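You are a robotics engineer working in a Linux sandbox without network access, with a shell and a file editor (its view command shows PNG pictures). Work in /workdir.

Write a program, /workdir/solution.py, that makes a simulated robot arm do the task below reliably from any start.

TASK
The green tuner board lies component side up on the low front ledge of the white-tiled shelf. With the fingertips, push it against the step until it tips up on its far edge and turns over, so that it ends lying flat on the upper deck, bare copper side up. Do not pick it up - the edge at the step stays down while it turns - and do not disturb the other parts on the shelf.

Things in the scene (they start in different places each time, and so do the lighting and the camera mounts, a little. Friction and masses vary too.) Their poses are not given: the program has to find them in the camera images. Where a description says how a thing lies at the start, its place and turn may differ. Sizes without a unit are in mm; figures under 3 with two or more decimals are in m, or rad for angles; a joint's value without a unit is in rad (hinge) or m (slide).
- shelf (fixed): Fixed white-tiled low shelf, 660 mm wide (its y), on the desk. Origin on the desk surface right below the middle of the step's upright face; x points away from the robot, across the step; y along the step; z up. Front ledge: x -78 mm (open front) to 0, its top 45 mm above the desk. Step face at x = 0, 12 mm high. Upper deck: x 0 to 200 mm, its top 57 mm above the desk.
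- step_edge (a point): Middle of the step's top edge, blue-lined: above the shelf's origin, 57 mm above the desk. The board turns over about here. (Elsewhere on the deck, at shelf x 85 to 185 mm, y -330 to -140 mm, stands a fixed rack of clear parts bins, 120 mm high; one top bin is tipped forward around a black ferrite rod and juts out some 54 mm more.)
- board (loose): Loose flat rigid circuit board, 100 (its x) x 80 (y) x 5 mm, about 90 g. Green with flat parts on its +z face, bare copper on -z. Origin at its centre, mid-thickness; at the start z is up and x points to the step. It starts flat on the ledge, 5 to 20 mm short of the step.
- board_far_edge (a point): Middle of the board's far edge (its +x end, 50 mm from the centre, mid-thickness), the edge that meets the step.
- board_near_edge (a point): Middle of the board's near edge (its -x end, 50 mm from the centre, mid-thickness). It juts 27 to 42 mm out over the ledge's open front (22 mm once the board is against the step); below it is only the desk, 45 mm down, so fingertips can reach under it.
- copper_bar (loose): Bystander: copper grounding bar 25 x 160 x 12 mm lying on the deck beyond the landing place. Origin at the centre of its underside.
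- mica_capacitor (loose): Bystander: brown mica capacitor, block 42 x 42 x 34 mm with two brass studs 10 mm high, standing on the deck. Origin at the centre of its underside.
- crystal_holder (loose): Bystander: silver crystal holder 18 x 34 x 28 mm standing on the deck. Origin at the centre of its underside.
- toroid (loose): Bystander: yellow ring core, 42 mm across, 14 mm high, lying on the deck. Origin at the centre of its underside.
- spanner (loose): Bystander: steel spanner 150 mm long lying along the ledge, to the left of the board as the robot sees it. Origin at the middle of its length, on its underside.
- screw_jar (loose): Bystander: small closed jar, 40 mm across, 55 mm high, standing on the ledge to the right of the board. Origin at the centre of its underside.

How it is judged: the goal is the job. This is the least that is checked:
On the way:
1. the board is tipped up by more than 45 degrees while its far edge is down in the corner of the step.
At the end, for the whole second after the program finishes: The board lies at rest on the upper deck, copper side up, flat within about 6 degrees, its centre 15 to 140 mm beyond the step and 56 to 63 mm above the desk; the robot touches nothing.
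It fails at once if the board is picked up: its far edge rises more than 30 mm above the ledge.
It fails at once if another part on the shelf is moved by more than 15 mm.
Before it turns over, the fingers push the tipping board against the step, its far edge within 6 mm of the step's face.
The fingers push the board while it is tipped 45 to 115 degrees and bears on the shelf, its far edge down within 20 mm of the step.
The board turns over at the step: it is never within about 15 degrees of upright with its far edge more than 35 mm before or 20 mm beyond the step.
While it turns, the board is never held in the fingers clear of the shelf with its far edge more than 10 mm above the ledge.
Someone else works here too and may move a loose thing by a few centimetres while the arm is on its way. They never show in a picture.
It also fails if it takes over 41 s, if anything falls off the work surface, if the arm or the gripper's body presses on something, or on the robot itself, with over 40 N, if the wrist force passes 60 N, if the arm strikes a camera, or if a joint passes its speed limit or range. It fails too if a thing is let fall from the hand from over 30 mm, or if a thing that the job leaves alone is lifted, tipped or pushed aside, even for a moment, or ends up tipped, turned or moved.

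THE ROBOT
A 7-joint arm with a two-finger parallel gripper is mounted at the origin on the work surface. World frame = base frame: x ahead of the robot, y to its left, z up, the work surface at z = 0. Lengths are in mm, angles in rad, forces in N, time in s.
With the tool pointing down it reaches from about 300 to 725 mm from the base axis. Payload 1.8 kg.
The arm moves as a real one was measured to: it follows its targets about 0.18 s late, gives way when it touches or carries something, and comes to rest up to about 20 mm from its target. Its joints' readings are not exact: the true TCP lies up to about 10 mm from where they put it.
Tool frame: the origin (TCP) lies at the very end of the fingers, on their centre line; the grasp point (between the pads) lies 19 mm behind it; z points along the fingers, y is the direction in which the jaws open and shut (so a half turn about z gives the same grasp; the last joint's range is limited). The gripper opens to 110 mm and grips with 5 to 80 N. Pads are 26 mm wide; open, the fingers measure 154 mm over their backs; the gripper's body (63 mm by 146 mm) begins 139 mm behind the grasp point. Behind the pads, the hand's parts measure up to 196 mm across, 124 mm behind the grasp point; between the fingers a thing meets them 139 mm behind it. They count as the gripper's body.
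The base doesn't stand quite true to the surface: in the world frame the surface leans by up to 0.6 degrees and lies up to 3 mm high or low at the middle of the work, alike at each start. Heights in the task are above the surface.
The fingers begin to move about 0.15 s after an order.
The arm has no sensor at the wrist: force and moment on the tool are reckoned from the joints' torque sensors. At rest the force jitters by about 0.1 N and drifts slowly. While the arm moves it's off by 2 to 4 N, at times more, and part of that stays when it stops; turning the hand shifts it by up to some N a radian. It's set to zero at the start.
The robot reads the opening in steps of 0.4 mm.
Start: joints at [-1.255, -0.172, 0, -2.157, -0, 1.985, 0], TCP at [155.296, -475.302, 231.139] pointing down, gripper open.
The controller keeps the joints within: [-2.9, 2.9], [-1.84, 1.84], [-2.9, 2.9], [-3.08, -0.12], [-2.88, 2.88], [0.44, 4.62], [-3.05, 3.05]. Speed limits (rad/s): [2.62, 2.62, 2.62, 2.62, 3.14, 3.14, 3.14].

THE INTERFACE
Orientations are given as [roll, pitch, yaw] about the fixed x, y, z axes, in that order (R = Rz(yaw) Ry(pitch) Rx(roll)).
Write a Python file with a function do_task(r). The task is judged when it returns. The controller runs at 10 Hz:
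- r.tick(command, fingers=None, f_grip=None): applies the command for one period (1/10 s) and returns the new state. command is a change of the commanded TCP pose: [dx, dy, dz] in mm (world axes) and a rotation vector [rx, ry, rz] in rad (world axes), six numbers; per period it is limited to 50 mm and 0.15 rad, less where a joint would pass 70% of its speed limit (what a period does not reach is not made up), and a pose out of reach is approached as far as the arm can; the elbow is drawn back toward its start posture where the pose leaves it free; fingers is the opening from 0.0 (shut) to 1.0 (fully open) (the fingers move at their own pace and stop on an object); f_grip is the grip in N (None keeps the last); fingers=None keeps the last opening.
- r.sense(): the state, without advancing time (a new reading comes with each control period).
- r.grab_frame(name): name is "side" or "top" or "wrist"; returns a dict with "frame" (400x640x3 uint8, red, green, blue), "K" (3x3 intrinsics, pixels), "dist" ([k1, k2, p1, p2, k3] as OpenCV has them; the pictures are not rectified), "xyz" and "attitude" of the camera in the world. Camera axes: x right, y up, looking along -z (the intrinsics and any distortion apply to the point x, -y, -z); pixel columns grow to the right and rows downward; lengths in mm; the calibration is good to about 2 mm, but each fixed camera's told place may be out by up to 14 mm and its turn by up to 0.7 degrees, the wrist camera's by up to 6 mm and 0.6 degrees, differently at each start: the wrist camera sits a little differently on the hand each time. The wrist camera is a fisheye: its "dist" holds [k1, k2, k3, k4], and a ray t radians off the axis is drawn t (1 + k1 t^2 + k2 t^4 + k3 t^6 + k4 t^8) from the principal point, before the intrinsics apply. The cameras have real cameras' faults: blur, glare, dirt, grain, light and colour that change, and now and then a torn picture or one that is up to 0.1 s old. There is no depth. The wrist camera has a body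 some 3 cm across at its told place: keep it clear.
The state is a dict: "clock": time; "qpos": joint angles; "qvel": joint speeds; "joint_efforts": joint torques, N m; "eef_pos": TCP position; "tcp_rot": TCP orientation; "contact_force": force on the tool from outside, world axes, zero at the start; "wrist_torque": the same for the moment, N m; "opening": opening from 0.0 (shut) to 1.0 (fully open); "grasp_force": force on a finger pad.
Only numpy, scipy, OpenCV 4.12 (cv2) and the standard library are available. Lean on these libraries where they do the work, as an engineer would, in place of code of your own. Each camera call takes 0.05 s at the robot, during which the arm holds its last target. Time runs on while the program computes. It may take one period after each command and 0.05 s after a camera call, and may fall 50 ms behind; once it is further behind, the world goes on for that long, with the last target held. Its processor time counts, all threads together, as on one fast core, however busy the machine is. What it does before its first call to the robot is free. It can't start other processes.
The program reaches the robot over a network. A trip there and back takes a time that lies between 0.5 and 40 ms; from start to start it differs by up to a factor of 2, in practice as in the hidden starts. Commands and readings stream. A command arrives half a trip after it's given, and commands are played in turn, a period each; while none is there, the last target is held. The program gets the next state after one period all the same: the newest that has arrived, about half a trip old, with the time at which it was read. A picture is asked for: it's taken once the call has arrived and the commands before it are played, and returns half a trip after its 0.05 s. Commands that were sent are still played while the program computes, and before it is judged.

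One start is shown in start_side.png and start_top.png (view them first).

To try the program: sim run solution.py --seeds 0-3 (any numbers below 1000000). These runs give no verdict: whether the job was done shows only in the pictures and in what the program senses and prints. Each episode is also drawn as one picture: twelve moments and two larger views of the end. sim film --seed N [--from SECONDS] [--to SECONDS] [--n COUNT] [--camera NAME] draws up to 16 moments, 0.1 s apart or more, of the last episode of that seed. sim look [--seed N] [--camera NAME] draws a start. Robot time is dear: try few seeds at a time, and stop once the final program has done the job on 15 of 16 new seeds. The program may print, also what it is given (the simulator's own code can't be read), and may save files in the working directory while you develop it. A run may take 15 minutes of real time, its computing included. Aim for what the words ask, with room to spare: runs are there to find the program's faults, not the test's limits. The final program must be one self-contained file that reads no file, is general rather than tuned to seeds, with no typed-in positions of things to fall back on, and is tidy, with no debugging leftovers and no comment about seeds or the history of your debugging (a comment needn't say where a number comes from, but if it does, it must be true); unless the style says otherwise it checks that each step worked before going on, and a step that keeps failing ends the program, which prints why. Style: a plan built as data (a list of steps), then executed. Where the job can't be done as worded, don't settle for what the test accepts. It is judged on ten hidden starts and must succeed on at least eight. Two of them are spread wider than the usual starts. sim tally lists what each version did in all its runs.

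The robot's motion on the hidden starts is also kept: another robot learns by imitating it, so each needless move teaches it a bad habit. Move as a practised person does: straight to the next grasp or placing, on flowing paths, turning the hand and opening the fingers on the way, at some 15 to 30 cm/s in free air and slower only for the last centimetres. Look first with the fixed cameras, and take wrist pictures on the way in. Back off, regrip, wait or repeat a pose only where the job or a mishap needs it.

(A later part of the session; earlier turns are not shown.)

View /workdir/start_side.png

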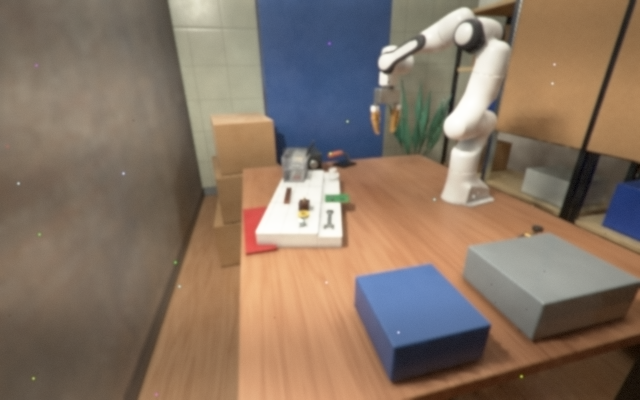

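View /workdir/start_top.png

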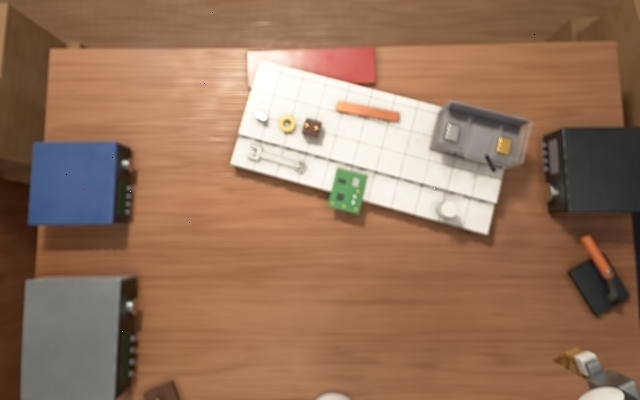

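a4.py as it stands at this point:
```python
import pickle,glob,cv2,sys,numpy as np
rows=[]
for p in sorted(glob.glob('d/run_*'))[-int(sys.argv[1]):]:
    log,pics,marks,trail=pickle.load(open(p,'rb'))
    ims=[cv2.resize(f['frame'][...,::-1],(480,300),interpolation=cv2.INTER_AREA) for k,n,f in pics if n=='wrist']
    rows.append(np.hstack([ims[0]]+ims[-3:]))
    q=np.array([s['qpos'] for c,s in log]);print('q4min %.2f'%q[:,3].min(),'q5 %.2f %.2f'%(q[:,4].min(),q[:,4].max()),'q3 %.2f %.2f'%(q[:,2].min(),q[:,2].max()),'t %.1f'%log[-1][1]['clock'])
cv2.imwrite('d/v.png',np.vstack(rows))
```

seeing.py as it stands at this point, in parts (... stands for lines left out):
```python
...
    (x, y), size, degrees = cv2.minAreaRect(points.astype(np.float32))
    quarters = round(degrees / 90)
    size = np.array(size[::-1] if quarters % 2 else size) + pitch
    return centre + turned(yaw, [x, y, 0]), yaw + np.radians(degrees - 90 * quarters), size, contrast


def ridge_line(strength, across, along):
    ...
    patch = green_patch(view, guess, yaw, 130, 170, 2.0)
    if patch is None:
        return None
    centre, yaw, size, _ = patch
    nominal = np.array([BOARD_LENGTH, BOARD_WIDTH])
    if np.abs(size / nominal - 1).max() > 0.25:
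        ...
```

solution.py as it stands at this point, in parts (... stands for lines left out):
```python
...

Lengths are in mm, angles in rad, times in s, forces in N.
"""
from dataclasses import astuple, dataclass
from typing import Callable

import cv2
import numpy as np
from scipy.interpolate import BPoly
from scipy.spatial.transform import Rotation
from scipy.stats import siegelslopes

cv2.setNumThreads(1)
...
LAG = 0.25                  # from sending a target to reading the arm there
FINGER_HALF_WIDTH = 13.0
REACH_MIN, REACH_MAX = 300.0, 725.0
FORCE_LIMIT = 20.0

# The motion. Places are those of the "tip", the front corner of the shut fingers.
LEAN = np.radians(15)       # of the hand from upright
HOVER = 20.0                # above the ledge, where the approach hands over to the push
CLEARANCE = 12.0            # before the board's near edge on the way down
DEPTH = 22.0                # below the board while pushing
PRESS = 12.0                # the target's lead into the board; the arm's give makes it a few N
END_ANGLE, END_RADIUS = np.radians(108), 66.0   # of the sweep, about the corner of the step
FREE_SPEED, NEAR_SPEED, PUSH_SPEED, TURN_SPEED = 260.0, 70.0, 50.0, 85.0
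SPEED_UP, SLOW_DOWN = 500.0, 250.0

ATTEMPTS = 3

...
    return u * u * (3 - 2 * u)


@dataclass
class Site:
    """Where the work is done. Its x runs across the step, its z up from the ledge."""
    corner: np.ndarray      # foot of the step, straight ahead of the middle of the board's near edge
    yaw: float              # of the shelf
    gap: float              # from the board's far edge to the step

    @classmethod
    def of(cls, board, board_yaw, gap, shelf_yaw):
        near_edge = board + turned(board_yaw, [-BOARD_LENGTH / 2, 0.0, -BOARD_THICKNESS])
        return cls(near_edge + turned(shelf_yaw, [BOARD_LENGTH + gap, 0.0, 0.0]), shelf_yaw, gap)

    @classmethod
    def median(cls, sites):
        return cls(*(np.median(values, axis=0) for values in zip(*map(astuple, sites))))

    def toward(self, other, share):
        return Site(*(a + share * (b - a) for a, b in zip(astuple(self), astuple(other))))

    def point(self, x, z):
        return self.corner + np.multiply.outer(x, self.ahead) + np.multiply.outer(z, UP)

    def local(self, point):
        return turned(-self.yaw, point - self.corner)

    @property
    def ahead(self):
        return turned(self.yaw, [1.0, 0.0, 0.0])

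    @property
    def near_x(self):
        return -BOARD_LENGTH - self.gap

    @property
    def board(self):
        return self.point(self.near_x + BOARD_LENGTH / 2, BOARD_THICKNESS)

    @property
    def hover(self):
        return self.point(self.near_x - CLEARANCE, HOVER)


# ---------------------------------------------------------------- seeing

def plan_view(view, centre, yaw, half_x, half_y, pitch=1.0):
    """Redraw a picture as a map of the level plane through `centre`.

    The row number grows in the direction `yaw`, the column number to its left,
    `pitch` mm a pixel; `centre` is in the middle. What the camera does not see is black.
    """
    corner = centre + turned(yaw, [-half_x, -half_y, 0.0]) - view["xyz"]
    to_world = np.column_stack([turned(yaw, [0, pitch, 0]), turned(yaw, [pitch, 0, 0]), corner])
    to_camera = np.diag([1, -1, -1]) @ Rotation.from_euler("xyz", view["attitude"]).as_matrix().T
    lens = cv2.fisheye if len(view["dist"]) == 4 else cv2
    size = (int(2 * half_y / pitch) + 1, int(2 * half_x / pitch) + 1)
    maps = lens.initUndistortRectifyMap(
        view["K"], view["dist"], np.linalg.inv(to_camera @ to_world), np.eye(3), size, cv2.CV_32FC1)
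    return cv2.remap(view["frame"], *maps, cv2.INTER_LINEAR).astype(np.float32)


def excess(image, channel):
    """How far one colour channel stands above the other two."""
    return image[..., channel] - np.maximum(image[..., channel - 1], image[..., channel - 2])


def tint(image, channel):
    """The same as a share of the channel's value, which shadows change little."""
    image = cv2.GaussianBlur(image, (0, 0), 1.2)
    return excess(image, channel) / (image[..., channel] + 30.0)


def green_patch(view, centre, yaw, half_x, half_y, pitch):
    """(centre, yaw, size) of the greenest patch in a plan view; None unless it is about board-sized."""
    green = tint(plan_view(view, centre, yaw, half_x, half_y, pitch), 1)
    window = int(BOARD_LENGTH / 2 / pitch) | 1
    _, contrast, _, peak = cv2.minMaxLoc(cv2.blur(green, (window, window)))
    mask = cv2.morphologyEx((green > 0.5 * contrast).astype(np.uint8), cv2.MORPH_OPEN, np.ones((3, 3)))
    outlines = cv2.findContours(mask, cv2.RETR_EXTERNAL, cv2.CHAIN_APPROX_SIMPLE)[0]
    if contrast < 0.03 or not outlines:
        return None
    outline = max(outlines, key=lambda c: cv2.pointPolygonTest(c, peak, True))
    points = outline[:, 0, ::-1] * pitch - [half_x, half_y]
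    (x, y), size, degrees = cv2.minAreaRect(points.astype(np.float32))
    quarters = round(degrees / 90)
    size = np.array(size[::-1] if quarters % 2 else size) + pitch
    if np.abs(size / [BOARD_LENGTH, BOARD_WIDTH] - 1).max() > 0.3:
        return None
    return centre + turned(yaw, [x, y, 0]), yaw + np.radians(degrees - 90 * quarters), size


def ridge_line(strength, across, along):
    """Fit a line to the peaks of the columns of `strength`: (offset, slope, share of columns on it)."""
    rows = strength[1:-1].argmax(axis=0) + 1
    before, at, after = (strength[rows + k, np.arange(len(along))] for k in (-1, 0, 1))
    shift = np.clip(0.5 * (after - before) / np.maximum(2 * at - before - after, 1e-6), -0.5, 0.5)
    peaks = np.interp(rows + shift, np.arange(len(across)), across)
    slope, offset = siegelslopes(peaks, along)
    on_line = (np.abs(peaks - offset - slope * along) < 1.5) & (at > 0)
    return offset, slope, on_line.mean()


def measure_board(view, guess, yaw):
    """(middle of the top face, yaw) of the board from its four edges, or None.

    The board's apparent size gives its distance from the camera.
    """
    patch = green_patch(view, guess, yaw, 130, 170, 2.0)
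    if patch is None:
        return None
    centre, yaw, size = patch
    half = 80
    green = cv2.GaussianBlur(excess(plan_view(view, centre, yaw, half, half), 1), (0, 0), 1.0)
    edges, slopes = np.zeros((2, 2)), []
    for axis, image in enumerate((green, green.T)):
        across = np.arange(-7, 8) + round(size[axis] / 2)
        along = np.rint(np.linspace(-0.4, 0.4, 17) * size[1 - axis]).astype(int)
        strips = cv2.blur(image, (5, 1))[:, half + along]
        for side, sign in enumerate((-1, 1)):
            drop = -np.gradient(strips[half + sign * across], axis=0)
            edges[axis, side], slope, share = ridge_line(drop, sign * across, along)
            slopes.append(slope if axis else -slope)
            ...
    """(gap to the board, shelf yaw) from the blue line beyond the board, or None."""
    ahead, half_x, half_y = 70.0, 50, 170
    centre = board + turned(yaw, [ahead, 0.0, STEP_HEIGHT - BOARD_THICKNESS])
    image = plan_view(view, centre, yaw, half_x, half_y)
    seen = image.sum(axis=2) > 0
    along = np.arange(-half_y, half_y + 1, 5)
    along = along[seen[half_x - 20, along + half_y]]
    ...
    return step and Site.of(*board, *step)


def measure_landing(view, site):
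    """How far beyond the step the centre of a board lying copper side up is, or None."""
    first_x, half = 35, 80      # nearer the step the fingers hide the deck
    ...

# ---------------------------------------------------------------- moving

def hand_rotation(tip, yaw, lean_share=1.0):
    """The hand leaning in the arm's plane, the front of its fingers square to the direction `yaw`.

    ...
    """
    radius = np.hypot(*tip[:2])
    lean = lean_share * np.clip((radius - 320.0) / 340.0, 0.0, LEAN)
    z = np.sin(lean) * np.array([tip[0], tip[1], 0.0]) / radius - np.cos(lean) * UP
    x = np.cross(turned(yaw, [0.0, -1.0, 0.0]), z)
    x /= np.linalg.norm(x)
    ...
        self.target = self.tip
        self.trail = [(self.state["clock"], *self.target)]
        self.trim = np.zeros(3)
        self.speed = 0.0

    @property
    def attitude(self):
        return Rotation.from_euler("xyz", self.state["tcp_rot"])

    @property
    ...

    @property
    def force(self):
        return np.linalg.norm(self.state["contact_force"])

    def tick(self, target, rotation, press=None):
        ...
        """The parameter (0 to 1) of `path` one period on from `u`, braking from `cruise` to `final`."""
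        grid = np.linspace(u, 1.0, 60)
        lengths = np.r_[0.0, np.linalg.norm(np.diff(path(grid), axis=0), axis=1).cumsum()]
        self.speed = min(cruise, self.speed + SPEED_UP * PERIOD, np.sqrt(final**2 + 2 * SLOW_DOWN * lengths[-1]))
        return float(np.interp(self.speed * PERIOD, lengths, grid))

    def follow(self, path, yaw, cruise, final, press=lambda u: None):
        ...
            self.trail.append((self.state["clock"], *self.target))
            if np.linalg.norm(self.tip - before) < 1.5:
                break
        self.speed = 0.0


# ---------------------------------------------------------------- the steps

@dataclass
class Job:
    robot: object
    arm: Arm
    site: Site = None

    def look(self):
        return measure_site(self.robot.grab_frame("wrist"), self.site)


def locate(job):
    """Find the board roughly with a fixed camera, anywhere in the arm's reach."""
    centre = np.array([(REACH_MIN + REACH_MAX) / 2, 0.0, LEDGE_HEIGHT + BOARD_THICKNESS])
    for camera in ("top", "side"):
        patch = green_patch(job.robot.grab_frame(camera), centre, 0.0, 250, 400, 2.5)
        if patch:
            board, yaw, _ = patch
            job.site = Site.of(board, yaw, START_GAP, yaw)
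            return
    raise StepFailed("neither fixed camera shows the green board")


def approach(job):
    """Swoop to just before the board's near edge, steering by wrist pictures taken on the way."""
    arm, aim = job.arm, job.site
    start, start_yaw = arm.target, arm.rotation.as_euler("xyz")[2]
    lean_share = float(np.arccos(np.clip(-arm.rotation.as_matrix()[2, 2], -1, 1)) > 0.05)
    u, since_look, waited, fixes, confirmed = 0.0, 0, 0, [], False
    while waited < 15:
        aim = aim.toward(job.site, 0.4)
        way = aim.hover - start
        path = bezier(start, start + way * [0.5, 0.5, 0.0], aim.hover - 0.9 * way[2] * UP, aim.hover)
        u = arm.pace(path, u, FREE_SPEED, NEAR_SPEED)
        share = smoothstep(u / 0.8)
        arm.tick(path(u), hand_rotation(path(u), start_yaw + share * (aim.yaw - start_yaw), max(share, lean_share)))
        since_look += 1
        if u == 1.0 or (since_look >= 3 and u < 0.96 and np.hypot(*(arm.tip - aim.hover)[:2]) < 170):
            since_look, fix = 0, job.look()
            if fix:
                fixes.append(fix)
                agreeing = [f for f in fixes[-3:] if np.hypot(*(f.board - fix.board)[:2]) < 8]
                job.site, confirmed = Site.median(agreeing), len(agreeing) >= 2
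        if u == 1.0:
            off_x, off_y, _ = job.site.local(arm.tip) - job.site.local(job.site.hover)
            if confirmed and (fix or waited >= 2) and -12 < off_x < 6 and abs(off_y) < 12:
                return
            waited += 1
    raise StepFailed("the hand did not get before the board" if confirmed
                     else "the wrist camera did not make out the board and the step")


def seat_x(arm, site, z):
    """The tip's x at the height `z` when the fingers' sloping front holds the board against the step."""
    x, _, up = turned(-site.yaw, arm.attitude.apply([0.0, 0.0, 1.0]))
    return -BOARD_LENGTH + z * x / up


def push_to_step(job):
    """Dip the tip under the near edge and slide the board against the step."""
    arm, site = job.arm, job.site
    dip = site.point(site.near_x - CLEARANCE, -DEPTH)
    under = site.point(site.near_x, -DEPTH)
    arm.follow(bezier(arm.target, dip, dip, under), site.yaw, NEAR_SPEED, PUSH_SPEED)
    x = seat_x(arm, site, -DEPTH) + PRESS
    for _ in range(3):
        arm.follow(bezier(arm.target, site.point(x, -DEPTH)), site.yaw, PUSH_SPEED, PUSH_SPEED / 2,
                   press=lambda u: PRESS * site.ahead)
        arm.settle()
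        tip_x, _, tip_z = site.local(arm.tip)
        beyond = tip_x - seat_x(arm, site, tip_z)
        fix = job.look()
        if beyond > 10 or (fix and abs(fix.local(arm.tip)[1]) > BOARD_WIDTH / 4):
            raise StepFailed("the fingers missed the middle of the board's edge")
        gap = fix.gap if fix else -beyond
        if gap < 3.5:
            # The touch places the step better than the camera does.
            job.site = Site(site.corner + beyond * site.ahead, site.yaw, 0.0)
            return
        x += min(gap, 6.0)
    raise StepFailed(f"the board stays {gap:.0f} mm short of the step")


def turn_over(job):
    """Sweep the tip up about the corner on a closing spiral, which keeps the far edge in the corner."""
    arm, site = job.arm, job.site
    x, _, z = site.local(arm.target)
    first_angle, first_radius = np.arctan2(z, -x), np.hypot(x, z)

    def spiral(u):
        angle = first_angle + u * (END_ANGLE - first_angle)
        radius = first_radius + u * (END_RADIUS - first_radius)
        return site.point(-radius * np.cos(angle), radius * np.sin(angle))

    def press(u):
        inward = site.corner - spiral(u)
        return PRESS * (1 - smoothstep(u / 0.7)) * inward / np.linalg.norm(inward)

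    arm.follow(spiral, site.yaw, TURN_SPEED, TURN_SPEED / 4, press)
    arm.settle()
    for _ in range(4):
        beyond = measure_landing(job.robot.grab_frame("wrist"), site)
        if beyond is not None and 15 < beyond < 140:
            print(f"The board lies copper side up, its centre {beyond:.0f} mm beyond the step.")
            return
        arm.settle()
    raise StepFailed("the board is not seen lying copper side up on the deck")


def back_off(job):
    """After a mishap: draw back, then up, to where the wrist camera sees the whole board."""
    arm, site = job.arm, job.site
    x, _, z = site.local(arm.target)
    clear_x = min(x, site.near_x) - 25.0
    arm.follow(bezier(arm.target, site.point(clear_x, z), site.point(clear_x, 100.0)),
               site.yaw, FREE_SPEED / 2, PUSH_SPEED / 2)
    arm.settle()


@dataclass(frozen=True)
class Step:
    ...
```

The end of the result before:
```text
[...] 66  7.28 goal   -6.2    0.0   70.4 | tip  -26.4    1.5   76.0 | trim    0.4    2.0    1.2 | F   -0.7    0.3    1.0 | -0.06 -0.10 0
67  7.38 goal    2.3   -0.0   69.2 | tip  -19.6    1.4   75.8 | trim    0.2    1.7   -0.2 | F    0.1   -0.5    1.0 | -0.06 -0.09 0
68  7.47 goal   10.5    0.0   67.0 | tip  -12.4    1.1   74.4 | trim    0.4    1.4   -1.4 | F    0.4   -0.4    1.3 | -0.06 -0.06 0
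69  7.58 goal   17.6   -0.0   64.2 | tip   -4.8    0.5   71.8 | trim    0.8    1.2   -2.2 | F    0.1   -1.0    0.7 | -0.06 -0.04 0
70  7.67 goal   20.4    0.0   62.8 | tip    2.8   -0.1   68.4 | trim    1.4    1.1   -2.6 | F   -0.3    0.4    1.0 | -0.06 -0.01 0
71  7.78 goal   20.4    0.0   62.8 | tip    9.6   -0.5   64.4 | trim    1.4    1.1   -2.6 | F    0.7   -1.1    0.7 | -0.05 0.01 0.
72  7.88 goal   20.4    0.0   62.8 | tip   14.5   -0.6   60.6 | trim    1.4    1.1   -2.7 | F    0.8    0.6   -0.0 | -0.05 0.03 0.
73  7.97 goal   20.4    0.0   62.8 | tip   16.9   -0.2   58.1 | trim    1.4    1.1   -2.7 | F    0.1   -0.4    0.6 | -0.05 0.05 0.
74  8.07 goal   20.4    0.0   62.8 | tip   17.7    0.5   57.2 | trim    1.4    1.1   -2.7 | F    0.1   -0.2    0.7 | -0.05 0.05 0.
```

```bash
cd /workdir; python3 - <<'E'
s=open('solution.py').read()
def rep(a,b):
    global s
    assert s.count(a)==1,(s.count(a),a); s=s.replace(a,b)
def between(a,b,new):
    global s
    i,j=s.index(a),s.index(b); s=s[:i]+new+s[j:]
rep("FORCE_LIMIT = 20.0\n","GIVE = 2.5                  # mm/N, roughly, when the tip is pressed against something\nFORCE_LIMIT = 25.0\n")
rep("PRESS = 12.0                # the target's lead into the board; the arm's give makes it a few N\n",
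    "PRESS = 12.0                # the target's lead into the board, taken up by the arm's give\nPRESS_FORCE = 3.5           # above this the lead is eased\n")
rep("260.0, 70.0, 50.0, 85.0\nSPEED_UP, SLOW_DOWN = 500.0, 250.0\n","260.0, 65.0, 50.0, 75.0\nRAMP_TIME = 0.5             # from rest to cruising speed\nBRAKING = 250.0             # mm/s^2\n")
rep('"""(centre, yaw, size) of the greenest patch in a plan view; None unless it is about board-sized."""','"""(centre, yaw, size, contrast) of the greenest patch in a plan view; None unless it is board-sized."""')
rep("quarters), size\n","quarters), size, contrast\n")
rep("centre, yaw, size = patch","centre, yaw, size, _ = patch")
between("    image = plan_view(view, centre, yaw, half_x, half_y)\n    seen","def measure_landing",'''    blue = tint(plan_view(view, centre, yaw, half_x, half_y), 2)[:, ::5]
    along = np.arange(-half_y, half_y + 1, 5)
    strongest = cv2.morphologyEx(blue, cv2.MORPH_TOPHAT, np.ones((11, 1))).max(axis=0)
    shown = strongest > 0.5 * np.percentile(strongest, 90)
    if shown.sum() < 20:
        return None
    offset, slope, share = ridge_line(blue[:, shown] - np.median(blue), np.arange(-half_x, half_x + 1), along[shown])
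    if share < 0.55:
        return None
    skew = np.arctan(slope)
    return (ahead + offset) * np.cos(skew) - BOARD_LENGTH / 2, yaw - skew


''')
between("def hand_rotation","    z = np.sin(lean)",'''def hand_rotation(tip, yaw):
    """The hand leaning in the arm's plane, the front of its fingers square to the direction `yaw`.

    It leans less close to the base, where the elbow would reach its limit.
    """
    radius = np.hypot(*tip[:2])
    lean = np.clip((radius - 320.0) / 340.0, 0.0, LEAN)
''')
rep("import Rotation\n","import Rotation, Slerp\n")
rep("        self.speed = 0.0\n\n    @property\n    def attitude","        self.speed = 0.0\n        self.tare = np.zeros(3)\n\n    @property\n    def attitude")
between("        return np.linalg.norm(self.state[\"contact_force\"])","    def pace",'''        return self.state["contact_force"] - self.tare

    def tick(self, target, rotation, press=None):
        """One period toward `target`.

        Falling short by up to the vector `press` is meant and is not trimmed out;
        along it the arm yields if it feels more than PRESS_FORCE.
        """
        times, *axes = np.array(self.trail[-10:]).T
        error = np.array([np.interp(self.state["clock"] - LAG, times, a) for a in axes]) - self.tip
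        if press is not None and press.any():
            lead = np.linalg.norm(press)
            direction = press / lead
            short, surplus = error @ direction, -self.force @ direction - PRESS_FORCE
            error -= direction * (short + GIVE * surplus if surplus > 0 else np.clip(short, 0.0, lead))
        self.trim = np.clip(self.trim + 0.2 * np.clip(error, -8.0, 8.0), -25.0, 25.0)
        position = target + self.trim - rotation.apply([FINGER_HALF_WIDTH, 0.0, 0.0])
        turn = (rotation * self.rotation.inv()).as_rotvec()
        before = np.linalg.norm(self.force)
        self.state = self.robot.tick(np.r_[position - self.position, turn], fingers=0.0, f_grip=20.0)
        self.target, self.position, self.rotation = target, position, rotation
        self.trail.append((self.state["clock"], *target))
        if np.linalg.norm(self.force) > max(FORCE_LIMIT, before + 1.0):
            raise StepFailed("the hand ran into something")

''')
rep("        self.speed = min(cruise, self.speed + SPEED_UP * PERIOD, np.sqrt(final**2 + 2 * SLOW_DOWN * lengths[-1]))\n",
    "        self.speed = min(cruise, self.speed + cruise * PERIOD / RAMP_TIME,\n                         np.sqrt(final**2 + 2 * BRAKING * lengths[-1]))\n")
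between("@dataclass\nclass Job","def back_off",'''@dataclass
class Job:
    robot: object
    arm: Arm
    site: Site = None
    step_seen: bool = False     # by the wrist camera

    def look(self):
        """The site as a new wrist picture shows it, or None."""
        view = self.robot.grab_frame("wrist")
        board = measure_board(view, self.site.board, self.site.yaw)
        if board is None:
            return None
        step = measure_step(view, *board)
        if step is None and self.step_seen:
            step = -self.site.local(board[0])[0] - BOARD_LENGTH / 2, self.site.yaw
        return step and Site.of(*board, *step)


def locate(job):
    """Find the board roughly, anywhere in the arm's reach: from above, or from the side if glare hides it."""
    centre = np.array([(REACH_MIN + REACH_MAX) / 2, 0.0, LEDGE_HEIGHT + BOARD_THICKNESS])
    found = []
    for camera, trust in (("top", 3.0), ("side", 1.0)):
        patch = green_patch(job.robot.grab_frame(camera), centre, 0.0, 250, 400, 2.5)
        if patch:
            board, yaw, _, contrast = patch
            found.append((trust * contrast, Site.of(board, yaw, START_GAP, yaw)))
    if not found:
        raise StepFailed("neither fixed camera shows the green board")
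    job.site, job.step_seen = max(found, key=lambda entry: entry[0])[1], False


def approach(job):
    """Swoop to just before the board's near edge, steering by wrist pictures taken on the way."""
    arm, aim = job.arm, job.site
    start, start_rotation = arm.target, arm.rotation
    u, since_look, waited, fixes, confirmed = 0.0, 0, 0, [], False
    while waited < 15:
        aim = aim.toward(job.site, 0.4)
        way = aim.hover - start
        path = bezier(start, start + way * [0.5, 0.5, 0.0], aim.hover - 0.9 * way[2] * UP, aim.hover)
        u = arm.pace(path, u, FREE_SPEED, NEAR_SPEED)
        turning = Slerp([0, 1], Rotation.concatenate([start_rotation, hand_rotation(path(u), aim.yaw)]))
        arm.tick(path(u), turning(smoothstep(u / 0.8)))

        since_look += 1
        in_view = np.hypot(*(arm.tip - aim.hover)[:2]) < 170
        if u == 1.0 or (in_view and since_look >= 3 and u < 0.96):
            since_look, fix = 0, job.look()
            if fix:
                fixes.append(fix)
                agreeing = [f for f in fixes[-3:] if np.hypot(*(f.board - fix.board)[:2]) < 8]
                job.site, job.step_seen, confirmed = Site.median(agreeing), True, len(agreeing) >= 2
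        if u == 1.0:
            off_x, off_y, _ = job.site.local(arm.tip) - job.site.local(job.site.hover)
            if confirmed and (fix or waited >= 2) and -20 < off_x < 6 and abs(off_y) < 15:
                return
            waited += 1
    raise StepFailed("the hand did not get before the board" if confirmed
                     else "the wrist camera did not make out the board and the step")


def overtravel(arm, site, tip):
    """How far `tip` is past the place where the fingers' sloping front holds the board against the step."""
    x, _, z = site.local(tip)
    forward, _, upward = turned(-site.yaw, arm.attitude.apply([0.0, 0.0, 1.0]))
    return x + BOARD_LENGTH - z * forward / upward


def push_to_step(job):
    """Dip the tip under the near edge and slide the board against the step."""
    arm, site = job.arm, job.site
    arm.tare = arm.state["contact_force"]
    dip = site.point(site.near_x - CLEARANCE, -DEPTH)
    end = dip + (PRESS - overtravel(arm, site, dip)) * site.ahead
    path = bezier(arm.target, dip, dip, end)
    for _ in range(3):
        arm.follow(path, site.yaw, NEAR_SPEED, PUSH_SPEED, lambda u: PRESS * smoothstep(4 * u - 2.5) * site.ahead)
        arm.settle()
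        fix, past = job.look(), overtravel(arm, site, arm.tip)
        if past > 10 or (fix and abs(fix.local(arm.tip)[1]) > BOARD_WIDTH / 4):
            raise StepFailed("the fingers missed the middle of the board's edge")
        gap = fix.gap if fix else -past
        if gap < 3.0 or -arm.force @ site.ahead > 1.5 * PRESS_FORCE and gap < 8.0:
            job.site = replace(site, gap=0.0)
            return
        path = bezier(arm.target, arm.target + min(gap + 2.0, 8.0) * site.ahead)
    raise StepFailed(f"the board stays {gap:.0f} mm short of the step")


def turn_over(job):
    """Sweep the tip up about the corner on a closing spiral, which keeps the far edge in the corner."""
    arm, site = job.arm, job.site
    # The touch tells where the corner is for the fingers, free of the camera's mounting error.
    felt = replace(site, corner=site.point(overtravel(arm, site, arm.tip), 0.0))
    x, _, z = felt.local(arm.target)
    first_angle, first_radius = np.arctan2(z, -x), np.hypot(x, z)

    def spiral(u):
        angle = first_angle + u * (END_ANGLE - first_angle)
        radius = first_radius + u * (END_RADIUS - first_radius)
        return felt.point(-radius * np.cos(angle), radius * np.sin(angle))

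    def press(u):
        inward = felt.corner - spiral(u)
        return 1.5 * PRESS * (1 - smoothstep(2.5 * u - 1)) * inward / np.linalg.norm(inward)

    arm.follow(spiral, site.yaw, TURN_SPEED, TURN_SPEED / 3, press)
    for _ in range(4):
        arm.settle()
        beyond = measure_landing(job.robot.grab_frame("wrist"), site)
        if beyond is not None and 15 < beyond < 140:
            print(f"The board lies copper side up, its centre {beyond:.0f} mm beyond the step.")
            return
    raise StepFailed("the board is not seen lying copper side up on the deck")


''')
rep("astuple, dataclass","astuple, dataclass, replace")
open('solution.py','w').write(s)
E
cat > t3.py <<'E'
from solution import *
import pickle,glob,sys
for p in sorted(glob.glob('d/run_*'))[int(sys.argv[1]):]:
    log,pics,marks,trail=pickle.load(open(p,'rb'))
    m=marks[-1][2];site=Site(m['corner'],m['yaw'],10.);o=[]
    for k,n,f in pics:
        if n=='wrist':
            b=measure_board(f,site.board,site.yaw);st=b and measure_step(f,*b)
            o.append('noB' if b is None else 'noS' if st is None else '%.1f/%.3f'%st)
    print(o)
E
python3 t3.py 0; cat solution.py wrap.py > dev.py; sim run dev.py --seeds 24; python3 a3.py -1 22 | cut -c1-110;  sim run dev.py --seeds 19;sim run dev.py --seeds 26; sim run dev.py --seeds 10; python3 a3.py -1 24 | cut -c1-160; python3 a4.py 4
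```

View /workdir/d/v.png

```text
['10.3/0.144', '10.3/0.145', '10.3/0.139', '10.1/0.138', '9.9/0.138', '-1.7/0.138', 'noB']
['16.2/-0.286', '16.0/-0.287', '15.8/-0.289', '15.5/-0.289', '-1.2/-0.290', 'noB']
['7.4/-0.262', '7.0/-0.264', '6.9/-0.265', '6.8/-0.263', '0.8/-0.261', 'noB']
['noS', 'noS', '12.5/-0.006', '12.3/-0.018', '12.2/-0.014', 'noS', '0.3/-0.015', 'noB']
['15.9/-0.138', '16.1/-0.142', '16.1/-0.145', '15.8/-0.145', '-1.6/-0.145', 'noB']
seed 24: ran (8.95 s)
  peaks (forces smoothed over 0.04 s; joint_speed as a share of its limit): {'wrist_N': 7.06, 'joint_speed': 0.25}
  printed:
    coarse [452. -82.  50.] -0.09
    1.84 tip [-190.6 -132.4  156.8] None
    2.23 tip [-157.8  -68.6  127.3] None
    2.60 tip [-136.   -19.6   84. ] (array([474.2, -94.6,  54.4]), -0.005, 12.2)
    2.98 tip [-142.7    7.4   35.2] (array([474.4, -93.7,  54.5]), -0.015, 12.6)
    4.67 tip [-96.7  -0.8 -30.9] (array([487.4, -95.8,  52.3]), -0.015, 0.0)
    The board lies copper side up, its centre 29 mm beyond the step.
seed 24 drawn, picture: /workdir/pics/film_13_24.png
1 run
(42, 'turn_over', {'corner': array([536.64, -94.8 ,  49.41]), 'yaw': np.float64(-0.010118894507550241), 'gap':
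-- approach
22  2.60 goal -148.2   14.8   40.0 | tip -160.0   -1.9   79.6 | trim    0.9   -1.0   -1.1 | F   -1.2   -1.3   
23  2.78 goal -138.4    9.3   28.8 | tip -153.7    8.1   53.2 | trim    1.8   -0.5   -1.9 | F   -0.9   -0.3   
24  2.88 goal -132.7    5.5   19.8 | tip -151.2    9.3   42.4 | trim    2.6    0.1   -2.5 | F   -1.5   -0.4   
25  2.98 goal -129.4    3.0   19.0 | tip -143.0    6.5   35.2 | trim    3.5    1.0   -3.1 | F   -1.5   -2.1   
-- push_to_step
26  3.17 goal -128.6    2.5   12.6 | tip -136.8    4.4   19.5 | trim    3.9    1.9   -3.7 | F   -1.5   -1.2   
27  3.27 goal -127.8    2.1    6.1 | tip -136.1    4.8   13.7 | trim    5.0    2.1   -3.8 | F   -0.9   -0.7   
28  3.37 goal -126.7    1.6   -0.3 | tip -134.3    4.4    9.9 | trim    6.3    1.8   -2.9 | F   -1.1   -1.2   
29  3.47 goal -125.4    1.1   -6.6 | tip -132.5    3.8    5.8 | trim    7.4    1.4   -2.0 | F   -0.8   -0.7   
30  3.57 goal -123.1    0.7  -12.6 | tip -130.5    3.5    1.1 | trim    8.3    1.1   -1.3 | F   -1.8   -1.5   
31  3.67 goal -118.9    0.3  -17.6 | tip -128.2    3.4   -3.9 | trim    8.9    0.8   -0.9 | F   -1.7   -1.2   
32  3.77 goal -113.0    0.1  -20.3 | tip -125.1    3.8   -9.0 | trim    9.3    0.4   -0.8 | F   -1.7   -0.7   
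33  3.87 goal -106.6    0.0  -21.4 | tip -120.9    4.3  -13.6 | trim    9.3   -0.1   -0.9 | F   -1.0   -0.9   
34  3.97 goal -100.2    0.0  -21.8 | tip -115.7    4.1  -17.1 | trim    9.3   -0.8   -1.3 | F   -1.0   -0.6   
35  4.07 goal  -93.7    0.0  -22.0 | tip -109.8    3.1  -19.5 | trim    9.2   -1.5   -1.6 | F   -0.8   -1.2   
36  4.17 goal  -87.2    0.0  -22.0 | tip -103.5    1.6  -20.8 | trim    9.2   -2.0   -1.9 | F   -2.0   -1.9   
37  4.27 goal  -82.6   -0.0  -22.0 | tip  -98.0   -0.1  -22.0 | trim    9.2   -2.3   -2.1 | F  -10.5    0.1   
38  4.37 goal  -82.6   -0.0  -22.0 | tip  -97.5   -0.9  -25.8 | trim    9.3   -2.3   -2.2 | F   -8.4   -1.4   
39  4.47 goal  -82.6   -0.0  -22.0 | tip  -97.0   -1.1  -28.7 | trim    9.3   -2.3   -2.3 | F   -8.0   -2.1   
40  4.57 goal  -82.6   -0.0  -22.0 | tip  -96.8   -0.9  -30.4 | trim    9.3   -2.3   -2.3 | F   -7.9   -3.0   
41  4.67 goal  -82.6   -0.0  -22.0 | tip  -96.7   -0.8  -30.9 | trim    9.3   -2.3   -2.4 | F   -7.9   -2.1   
-- turn_over
42  4.85 goal  -82.8    0.0  -20.5 | tip  -96.7   -0.9  -30.9 | trim    8.0   -2.1   -1.7 | F   -7.8   -1.2   
43  4.95 goal  -83.3   -0.0  -17.6 | tip  -96.7   -0.9  -30.9 | trim    6.6   -1.9   -0.8 | F   -7.9   -0.8   
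44  5.05 goal  -83.7   -0.0  -13.1 | tip  -96.6   -0.9  -30.8 | trim    5.2   -1.8    0.3 | F   -8.3   -0.5   
45  5.15 goal  -83.9    0.0   -7.1 | tip  -96.6   -0.9  -30.7 | trim    3.6   -1.6    1.9 | F   -7.6   -0.6   
46  5.25 goal  -83.6   -0.0    0.4 | tip  -96.8   -0.9  -29.9 | trim    2.3   -1.4    3.5 | F   -5.8   -0.9   
47  5.35 goal  -82.5   -0.0    7.8 | tip  -96.9   -1.0  -26.4 | trim    2.3   -1.2    5.1 | F   -4.5   -1.3   
48  5.45 goal  -80.7   -0.0   15.1 | tip  -96.7   -1.2  -19.4 | trim    3.0   -1.0    6.7 | F   -6.1    0.5   
49  5.55 goal  -78.2   -0.0   22.2 | tip  -95.7   -1.4   -9.8 | trim    3.9   -0.7    8.3 | F   -7.0   -0.6   
50  5.65 goal  -75.1   -0.0   29.0 | tip  -93.1   -1.7    1.3 | trim    4.7   -0.4    9.9 | F   -6.0   -0.5   
51  5.75 goal  -71.3    0.0   35.5 | tip  -88.5   -2.0   13.3 | trim    5.7   -0.1   11.6 | F   -5.1   -1.2   
52  5.85 goal  -66.9    0.0   41.5 | tip  -79.8   -2.5   26.5 | trim    6.7    0.3   13.3 | F   -2.8   -0.8   
53  5.95 goal  -61.9   -0.0   47.1 | tip  -70.6   -2.1   38.4 | trim    6.8    0.8   13.7 | F   -1.5   -2.3   
54  6.05 goal  -56.4   -0.0   52.2 | tip  -62.7   -1.1   47.7 | trim    5.9    1.2   12.9 | F   -1.4   -2.1   
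55  6.15 goal  -50.3    0.0   56.7 | tip  -56.6   -0.3   54.5 | trim    4.3    1.5   11.6 | F   -0.4   -2.4   
56  6.25 goal  -43.9   -0.0   60.5 | tip  -51.9    0.2   59.9 | trim    2.7    1.5   10.2 | F   -1.1   -1.9   
57  6.35 goal  -37.1   -0.0   63.6 | tip  -48.1    0.4   64.4 | trim    1.1    1.5    9.2 | F   -1.3   -2.0   
58  6.45 goal  -30.0   -0.0   66.1 | tip  -44.5    0.6   68.5 | trim   -0.2    1.4    8.0 | F   -2.5   -0.8   
59  6.55 goal  -22.7   -0.0   67.7 | tip  -40.3    0.7   72.0 | trim   -0.9    1.3    6.4 | F   -1.4   -1.2   
60  6.65 goal  -15.2    0.0   68.6 | tip  -35.3    0.7   74.5 | trim   -0.9    1.2    4.8 | F   -0.9   -1.7   
61  6.75 goal   -7.7   -0.0   68.6 | tip  -29.3    0.7   75.7 | trim   -0.6    1.0    3.3 | F   -1.1   -1.2   
62  6.85 goal   -0.3    0.0   67.8 | tip  -22.7    0.8   75.6 | trim    0.0    0.9    1.7 | F   -1.4   -1.5   
63  6.95 goal    7.0    0.0   66.2 | tip  -15.8    0.9   74.4 | trim    0.8    0.7    0.1 | F   -0.3   -1.4   
64  7.05 goal   14.1    0.0   63.8 | tip   -8.8    1.1   72.1 | trim    1.7    0.5   -1.1 | F   -1.4   -1.1   
65  7.15 goal   16.6    0.0   62.8 | tip   -1.8    1.3   69.0 | trim    2.6    0.3   -1.9 | F   -0.9   -1.6   
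66  7.25 goal   16.6    0.0   62.8 | tip    4.8    1.4   65.3 | trim    2.6    0.3   -2.0 | F   -0.5   -1.6   
67  7.35 goal   16.6    0.0   62.8 | tip    9.4    1.5   61.6 | trim    2.6    0.3   -2.0 | F    0.2   -1.4   
68  7.45 goal   16.6    0.0   62.8 | tip   11.9    1.4   58.9 | trim    2.7    0.3   -2.1 | F   -0.5   -1.0   
69  7.55 goal   16.6    0.0   62.8 | tip   12.8    1.1   57.8 | trim    2.7    0.3   -2.1 | F   -1.0   -1.4   
seed 19: ran (9.96 s)
  peaks (forces smoothed over 0.04 s; joint_speed as a share of its limit): {'wrist_N': 6.78, 'joint_speed': 0.25}
  printed:
    coarse [536. 169.  50.] -0.24
    2.85 tip [-158.2 -160.4  146.3] (array([538.6, 152.7,  59.9]), -0.277, 14.1)
    3.23 tip [-149.6  -84.4  105.9] (array([536.6, 156.1,  59.2]), -0.279, 14.3)
    3.61 tip [-133.4  -30.6   70.2] (array([535.3, 158.5,  57.2]), -0.28, 14.3)
    3.89 tip [-126.9   -9.1   37. ] (array([534.5, 159.4,  55.9]), -0.281, 14.3)
    5.58 tip [-93.6   1.8 -26.8] (array([549.5, 157.2,  55. ]), -0.281, -1.5)
    The board lies copper side up, its centre 29 mm beyond the step.
seed 19 drawn, picture: /workdir/pics/film_14_19.png
1 run
seed 26: ran (8.85 s)
  peaks (forces smoothed over 0.04 s; joint_speed as a share of its limit): {'wrist_N': 6.02, 'joint_speed': 0.28}
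  printed:
    coarse [ 419. -178.   50.] 0.0
    1.37 tip [-211.8 -139.8  175.7] (array([ 441.6, -189.8,   50.8]), 0.096, 9.6)
    1.76 tip [-202.7  -55.6  150.9] (array([ 439.1, -189.7,   56.5]), 0.102, 9.0)
    2.15 tip [-152.4  -17.   105.5] (array([ 438.4, -188.5,   55.9]), 0.093, 9.0)
    2.64 tip [-125.7   -1.8   39.6] (array([ 438.7, -187.4,   54.1]), 0.092, 8.9)
    4.34 tip [-87.5   1.9 -24.7] (array([ 449.8, -186.5,   53.3]), 0.093, -1.5)
    The board lies copper side up, its centre 30 mm beyond the step.
seed 26 drawn, picture: /workdir/pics/film_15_26.png
1 run
seed 10: ran (9.16 s)
  peaks (forces smoothed over 0.04 s; joint_speed as a share of its limit): {'wrist_N': 5.0, 'joint_speed': 0.2}
  printed:
    coarse [ 549. -113.   50.] -0.15
    1.95 tip [-209.8 -132.2  155.5] (array([ 556.2, -123. ,   52.4]), -0.21, 11.8)
    2.33 tip [-177.8  -70.6  131.8] (array([ 555.1, -120.8,   53.4]), -0.213, 11.9)
    2.72 tip [-144.5  -24.8   83.8] (array([ 554.6, -118.7,   52.3]), -0.216, 11.7)
    3.10 tip [-131.    -4.2   33.3] (array([ 554.5, -117.7,   51. ]), -0.216, 11.7)
    4.78 tip [-88.4   0.6 -27.3] (array([ 567.8, -118.9,   50. ]), -0.216, -1.4)
    The board lies copper side up, its centre 31 mm beyond the step.
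seed 10 drawn, picture: /workdir/pics/film_16_10.png
1 run
(43, 'turn_over', {'corner': array([ 614.83, -131.95,   47.27]), 'yaw': np.float64(-0.215699392416273), 'gap': 0.0})
-- approach
24  2.90 goal -122.8   -3.4   34.0 | tip -133.0  -12.5   56.6 | trim    1.5    1.1   -3.0 | F    1.2   -1.6   -0.6 | -0.51 -0.26 0.29 -2.70 0.16 2.71 -0.16 15
25  3.00 goal -122.5   -2.5   23.5 | tip -131.9   -7.9   43.5 | trim    3.0    1.8   -2.9 | F    0.2   -1.0   -0.9 | -0.50 -0.22 0.30 -2.70 0.16 2.74 -0.15 14
26  3.10 goal -122.6   -2.3   20.2 | tip -129.8   -6.3   33.4 | trim    4.5    2.3   -2.7 | F    0.2   -1.8    0.9 | -0.50 -0.18 0.30 -2.70 0.14 2.77 -0.13 14
-- push_to_step
27  3.28 goal -122.7   -1.9   13.7 | tip -128.1   -3.7   18.4 | trim    5.9    2.8   -1.9 | F    0.6   -1.0    0.7 | -0.50 -0.14 0.30 -2.70 0.12 2.82 -0.10 14
28  3.38 goal -122.9   -1.6    7.2 | tip -127.9   -2.6   14.2 | trim    7.0    3.0   -1.1 | F    0.1   -0.7    1.4 | -0.50 -0.12 0.30 -2.70 0.11 2.83 -0.09 14
29  3.48 goal -122.8   -1.2    0.7 | tip -126.7   -1.8   11.5 | trim    8.1    3.1   -0.1 | F    0.8   -0.8    0.3 | -0.50 -0.11 0.30 -2.70 0.10 2.84 -0.08 14
30  3.58 goal -122.4   -0.9   -5.7 | tip -125.6   -0.9    8.3 | trim    8.9    3.0    0.7 | F    0.7   -1.0   -0.0 | -0.49 -0.10 0.30 -2.70 0.08 2.85 -0.07 14
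31  3.68 goal -121.1   -0.5  -12.1 | tip -124.6   -0.3    3.8 | trim    9.4    2.8    1.2 | F    1.1   -1.8    1.3 | -0.49 -0.09 0.29 -2.70 0.07 2.87 -0.05 14
32  3.78 goal -117.6   -0.2  -17.5 | tip -123.7   -0.1   -1.5 | trim    9.8    2.6    1.2 | F    0.8   -1.2    1.1 | -0.48 -0.07 0.28 -2.70 0.05 2.89 -0.04 14
33  3.88 goal -111.9   -0.1  -20.3 | tip -122.2   -0.2   -7.2 | trim    9.9    2.4    1.0 | F   -0.2   -1.2    0.1 | -0.48 -0.05 0.27 -2.69 0.03 2.90 -0.03 14
34  3.98 goal -105.5   -0.0  -21.4 | tip -119.5   -0.3  -12.5 | trim    9.9    2.3    0.6 | F    1.0   -1.2   -0.1 | -0.47 -0.02 0.26 -2.69 0.01 2.92 -0.01 14
35  4.08 goal  -99.0   -0.0  -21.8 | tip -115.0   -0.3  -16.5 | trim    9.9    2.3    0.2 | F   -0.4   -1.2   -0.8 | -0.46 0.00 0.25 -2.67 -0.01 2.92 0.00 14
36  4.18 goal  -92.5   -0.0  -22.0 | tip -108.9   -0.2  -18.9 | trim    9.9    2.3   -0.3 | F   -0.3   -1.7   -0.3 | -0.45 0.02 0.24 -2.65 -0.03 2.92 0.01 14
37  4.28 goal  -86.0   -0.0  -22.0 | tip -101.6   -0.1  -19.9 | trim    9.9    2.3   -0.7 | F   -0.5   -0.5   -0.9 | -0.45 0.04 0.23 -2.63 -0.04 2.92 0.02 14
38  4.38 goal  -82.4    0.0  -22.0 | tip  -94.2    0.2  -20.4 | trim    9.7    2.3   -1.0 | F    0.2   -1.8   -0.2 | -0.44 0.06 0.22 -2.61 -0.05 2.92 0.03 15
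39  4.48 goal  -82.4    0.0  -22.0 | tip  -89.5    0.5  -22.0 | trim    9.8    2.3   -1.0 | F   -3.3   -1.9    0.1 | -0.43 0.08 0.21 -2.59 -0.05 2.92 0.03 14
40  4.58 goal  -82.4    0.0  -22.0 | tip  -88.9    0.6  -25.0 | trim    9.8    2.3   -1.1 | F   -4.1   -2.1    1.2 | -0.42 0.09 0.20 -2.59 -0.06 2.92 0.03 14
41  4.68 goal  -82.4    0.0  -22.0 | tip  -88.6    0.6  -26.8 | trim    9.8    2.3   -1.1 | F   -4.5   -2.0    0.2 | -0.41 0.10 0.19 -2.58 -0.06 2.92 0.03 14
42  4.78 goal  -82.4    0.0  -22.0 | tip  -88.4    0.6  -27.3 | trim    9.8    2.3   -1.1 | F   -5.1   -1.9   -0.0 | -0.40 0.10 0.18 -2.58 -0.06 2.92 0.03 14
-- turn_over
43  4.96 goal  -82.5   -0.0  -20.5 | tip  -88.4    0.6  -27.4 | trim    8.7    2.2   -0.6 | F   -5.1   -2.0    0.2 | -0.39 0.10 0.17 -2.58 -0.06 2.92 0.03 14
44  5.06 goal  -82.8    0.0  -17.5 | tip  -88.4    0.5  -27.4 | trim    7.7    2.1    0.1 | F   -5.1   -1.8    0.4 | -0.39 0.10 0.17 -2.58 -0.06 2.92 0.03 14
45  5.16 goal  -83.0    0.0  -13.0 | tip  -88.4    0.5  -27.4 | trim    6.6    2.0    0.9 | F   -5.5   -1.9    0.4 | -0.39 0.10 0.17 -2.58 -0.06 2.92 0.03 14
46  5.26 goal  -82.9   -0.0   -7.0 | tip  -88.3    0.5  -27.3 | trim    5.5    1.9    2.0 | F   -5.9   -1.9   -0.9 | -0.38 0.10 0.17 -2.58 -0.06 2.92 0.03 14
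47  5.36 goal  -82.3    0.0    0.4 | tip  -88.4    0.5  -26.6 | trim    4.2    1.8    3.6 | F   -4.9   -1.9   -2.2 | -0.38 0.09 0.16 -2.58 -0.05 2.92 0.03 14
48  5.46 goal  -81.0   -0.0    7.8 | tip  -88.4    0.4  -23.4 | trim    3.8    1.6    5.2 | F   -3.7   -0.9   -2.0 | -0.38 0.09 0.16 -2.58 -0.05 2.91 0.03 14
49  5.56 goal  -79.0    0.0   15.1 | tip  -88.3    0.3  -16.8 | trim    4.3    1.5    6.7 | F   -5.2   -1.8   -1.5 | -0.37 0.07 0.16 -2.58 -0.04 2.89 0.03 14
50  5.66 goal  -76.4    0.0   22.1 | tip  -87.3    0.2   -7.2 | trim    4.5    1.3    8.3 | F   -4.8   -1.4   -0.2 | -0.37 0.04 0.15 -2.57 -0.03 2.86 0.03 14
51  5.76 goal  -73.2   -0.0   28.9 | tip  -84.9    0.0    4.0 | trim    5.0    1.3   10.0 | F   -5.1   -2.0   -0.6 | -0.36 0.02 0.15 -2.56 -0.02 2.83 0.03 14
52  5.86 goal  -69.4   -0.0   35.3 | tip  -80.6   -0.1   16.0 | trim    5.5    1.3   11.6 | F   -2.5   -0.9   -1.1 | -0.36 -0.00 0.15 -2.55 -0.02 2.80 0.03 14
53  5.96 goal  -65.0   -0.0   41.4 | tip  -74.3   -0.3   27.9 | trim    5.8    1.3   12.4 | F   -0.5   -0.8   -0.3 | -0.35 -0.02 0.14 -2.54 -0.02 2.78 0.03 15
54  6.06 goal  -60.0    0.0   47.0 | tip  -67.1   -0.5   38.5 | trim    5.6    1.3   12.2 | F   -0.4   -0.9   -1.0 | -0.35 -0.03 0.14 -2.52 -0.02 2.76 0.03 15
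55  6.16 goal  -54.6   -0.0   52.2 | tip  -60.5   -0.7   46.7 | trim    4.5    1.4   11.1 | F   -0.1   -1.5   -0.2 | -0.34 -0.03 0.13 -2.50 -0.02 2.74 0.03 16
56  6.26 goal  -48.7   -0.0   56.8 | tip  -55.3   -0.9   52.8 | trim    3.0    1.6    9.6 | F   -1.3   -0.3   -1.2 | -0.34 -0.03 0.13 -2.48 -0.02 2.72 0.03 16
57  6.36 goal  -42.3   -0.0   60.8 | tip  -51.2   -1.0   57.9 | trim    1.3    1.8    8.3 | F   -0.1   -0.7   -0.5 | -0.33 -0.03 0.12 -2.46 -0.02 2.71 0.03 16
58  6.46 goal  -35.6    0.0   64.2 | tip  -47.7   -0.9   62.4 | trim   -0.3    2.0    7.3 | F   -0.3   -1.3   -0.1 | -0.33 -0.03 0.12 -2.45 -0.02 2.70 0.03 16
59  6.56 goal  -28.6   -0.0   66.8 | tip  -44.3   -0.7   66.6 | trim   -1.6    2.1    6.7 | F    0.3   -1.8    0.3 | -0.33 -0.03 0.12 -2.44 -0.02 2.68 0.03 16
60  6.66 goal  -21.4    0.0   68.8 | tip  -40.4   -0.4   70.5 | trim   -2.1    2.3    5.8 | F   -0.1   -2.1   -0.7 | -0.32 -0.03 0.11 -2.42 -0.02 2.67 0.03 16
61  6.76 goal  -14.0   -0.0   70.0 | tip  -35.5    0.0   73.5 | trim   -1.9    2.4    4.5 | F   -0.5   -1.6   -0.0 | -0.32 -0.02 0.11 -2.40 -0.02 2.67 0.03 16
62  6.86 goal   -6.5   -0.0   70.4 | tip  -29.6    0.5   75.5 | trim   -1.2    2.4    3.0 | F   -0.6   -1.5   -0.8 | -0.31 -0.01 0.11 -2.38 -0.02 2.66 0.03 16
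63  6.96 goal    1.0   -0.0   70.0 | tip  -22.6    1.0   76.3 | trim   -0.3    2.3    1.5 | F   -0.7   -1.5   -0.7 | -0.31 0.01 0.10 -2.36 -0.02 2.65 0.03 16
64  7.06 goal    8.4    0.0   68.8 | tip  -14.9    1.5   75.7 | trim    0.7    2.1    0.1 | F   -0.2   -1.6   -0.6 | -0.31 0.03 0.10 -2.34 -0.02 2.65 0.03 16
65  7.16 goal   15.6   -0.0   66.8 | tip   -6.7    1.9   74.0 | trim    1.6    1.8   -1.0 | F    0.4   -1.3    0.1 | -0.30 0.06 0.10 -2.31 -0.02 2.65 0.03 16
66  7.26 goal   22.6   -0.0   64.0 | tip    1.8    2.2   71.3 | trim    2.4    1.4   -1.8 | F   -0.1   -1.7    0.9 | -0.30 0.08 0.09 -2.28 -0.02 2.65 0.03 16
67  7.36 goal   25.1    0.0   62.8 | tip   10.0    2.3   67.9 | trim    3.0    0.9   -2.2 | F   -1.1   -1.3    1.0 | -0.30 0.11 0.09 -2.25 -0.02 2.65 0.03 16
68  7.46 goal   25.1    0.0   62.8 | tip   17.4    2.3   64.0 | trim    3.0    0.9   -2.2 | F    0.3   -0.4    0.4 | -0.29 0.14 0.09 -2.23 -0.02 2.65 0.03 16
69  7.56 goal   25.1    0.0   62.8 | tip   22.7    2.1   60.4 | trim    3.0    0.9   -2.2 | F   -0.8   -2.5   -0.5 | -0.29 0.16 0.08 -2.21 -0.02 2.65 0.03 16
70  7.66 goal   25.1    0.0   62.8 | tip   25.4    1.9   58.0 | trim    3.0    0.9   -2.2 | F   -0.6   -1.5   -0.5 | -0.29 0.17 0.08 -2.20 -0.02 2.65 0.03 16
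71  7.76 goal   25.1    0.0   62.8 | tip   26.5    1.9   57.3 | trim    3.0    0.9   -2.2 | F    0.2   -1.7   -0.4 | -0.29 0.18 0.08 -2.20 -0.02 2.65 0.03 16
q4min -2.98 q5 0.00 0.27 q3 -0.00 0.30 t 7.5
q4min -2.78 q5 -0.10 0.34 q3 -0.00 0.52 t 8.6
q4min -2.93 q5 -0.00 0.11 q3 -0.00 0.16 t 7.4
q4min -2.70 q5 -0.06 0.16 q3 0.00 0.30 t 7.8
```

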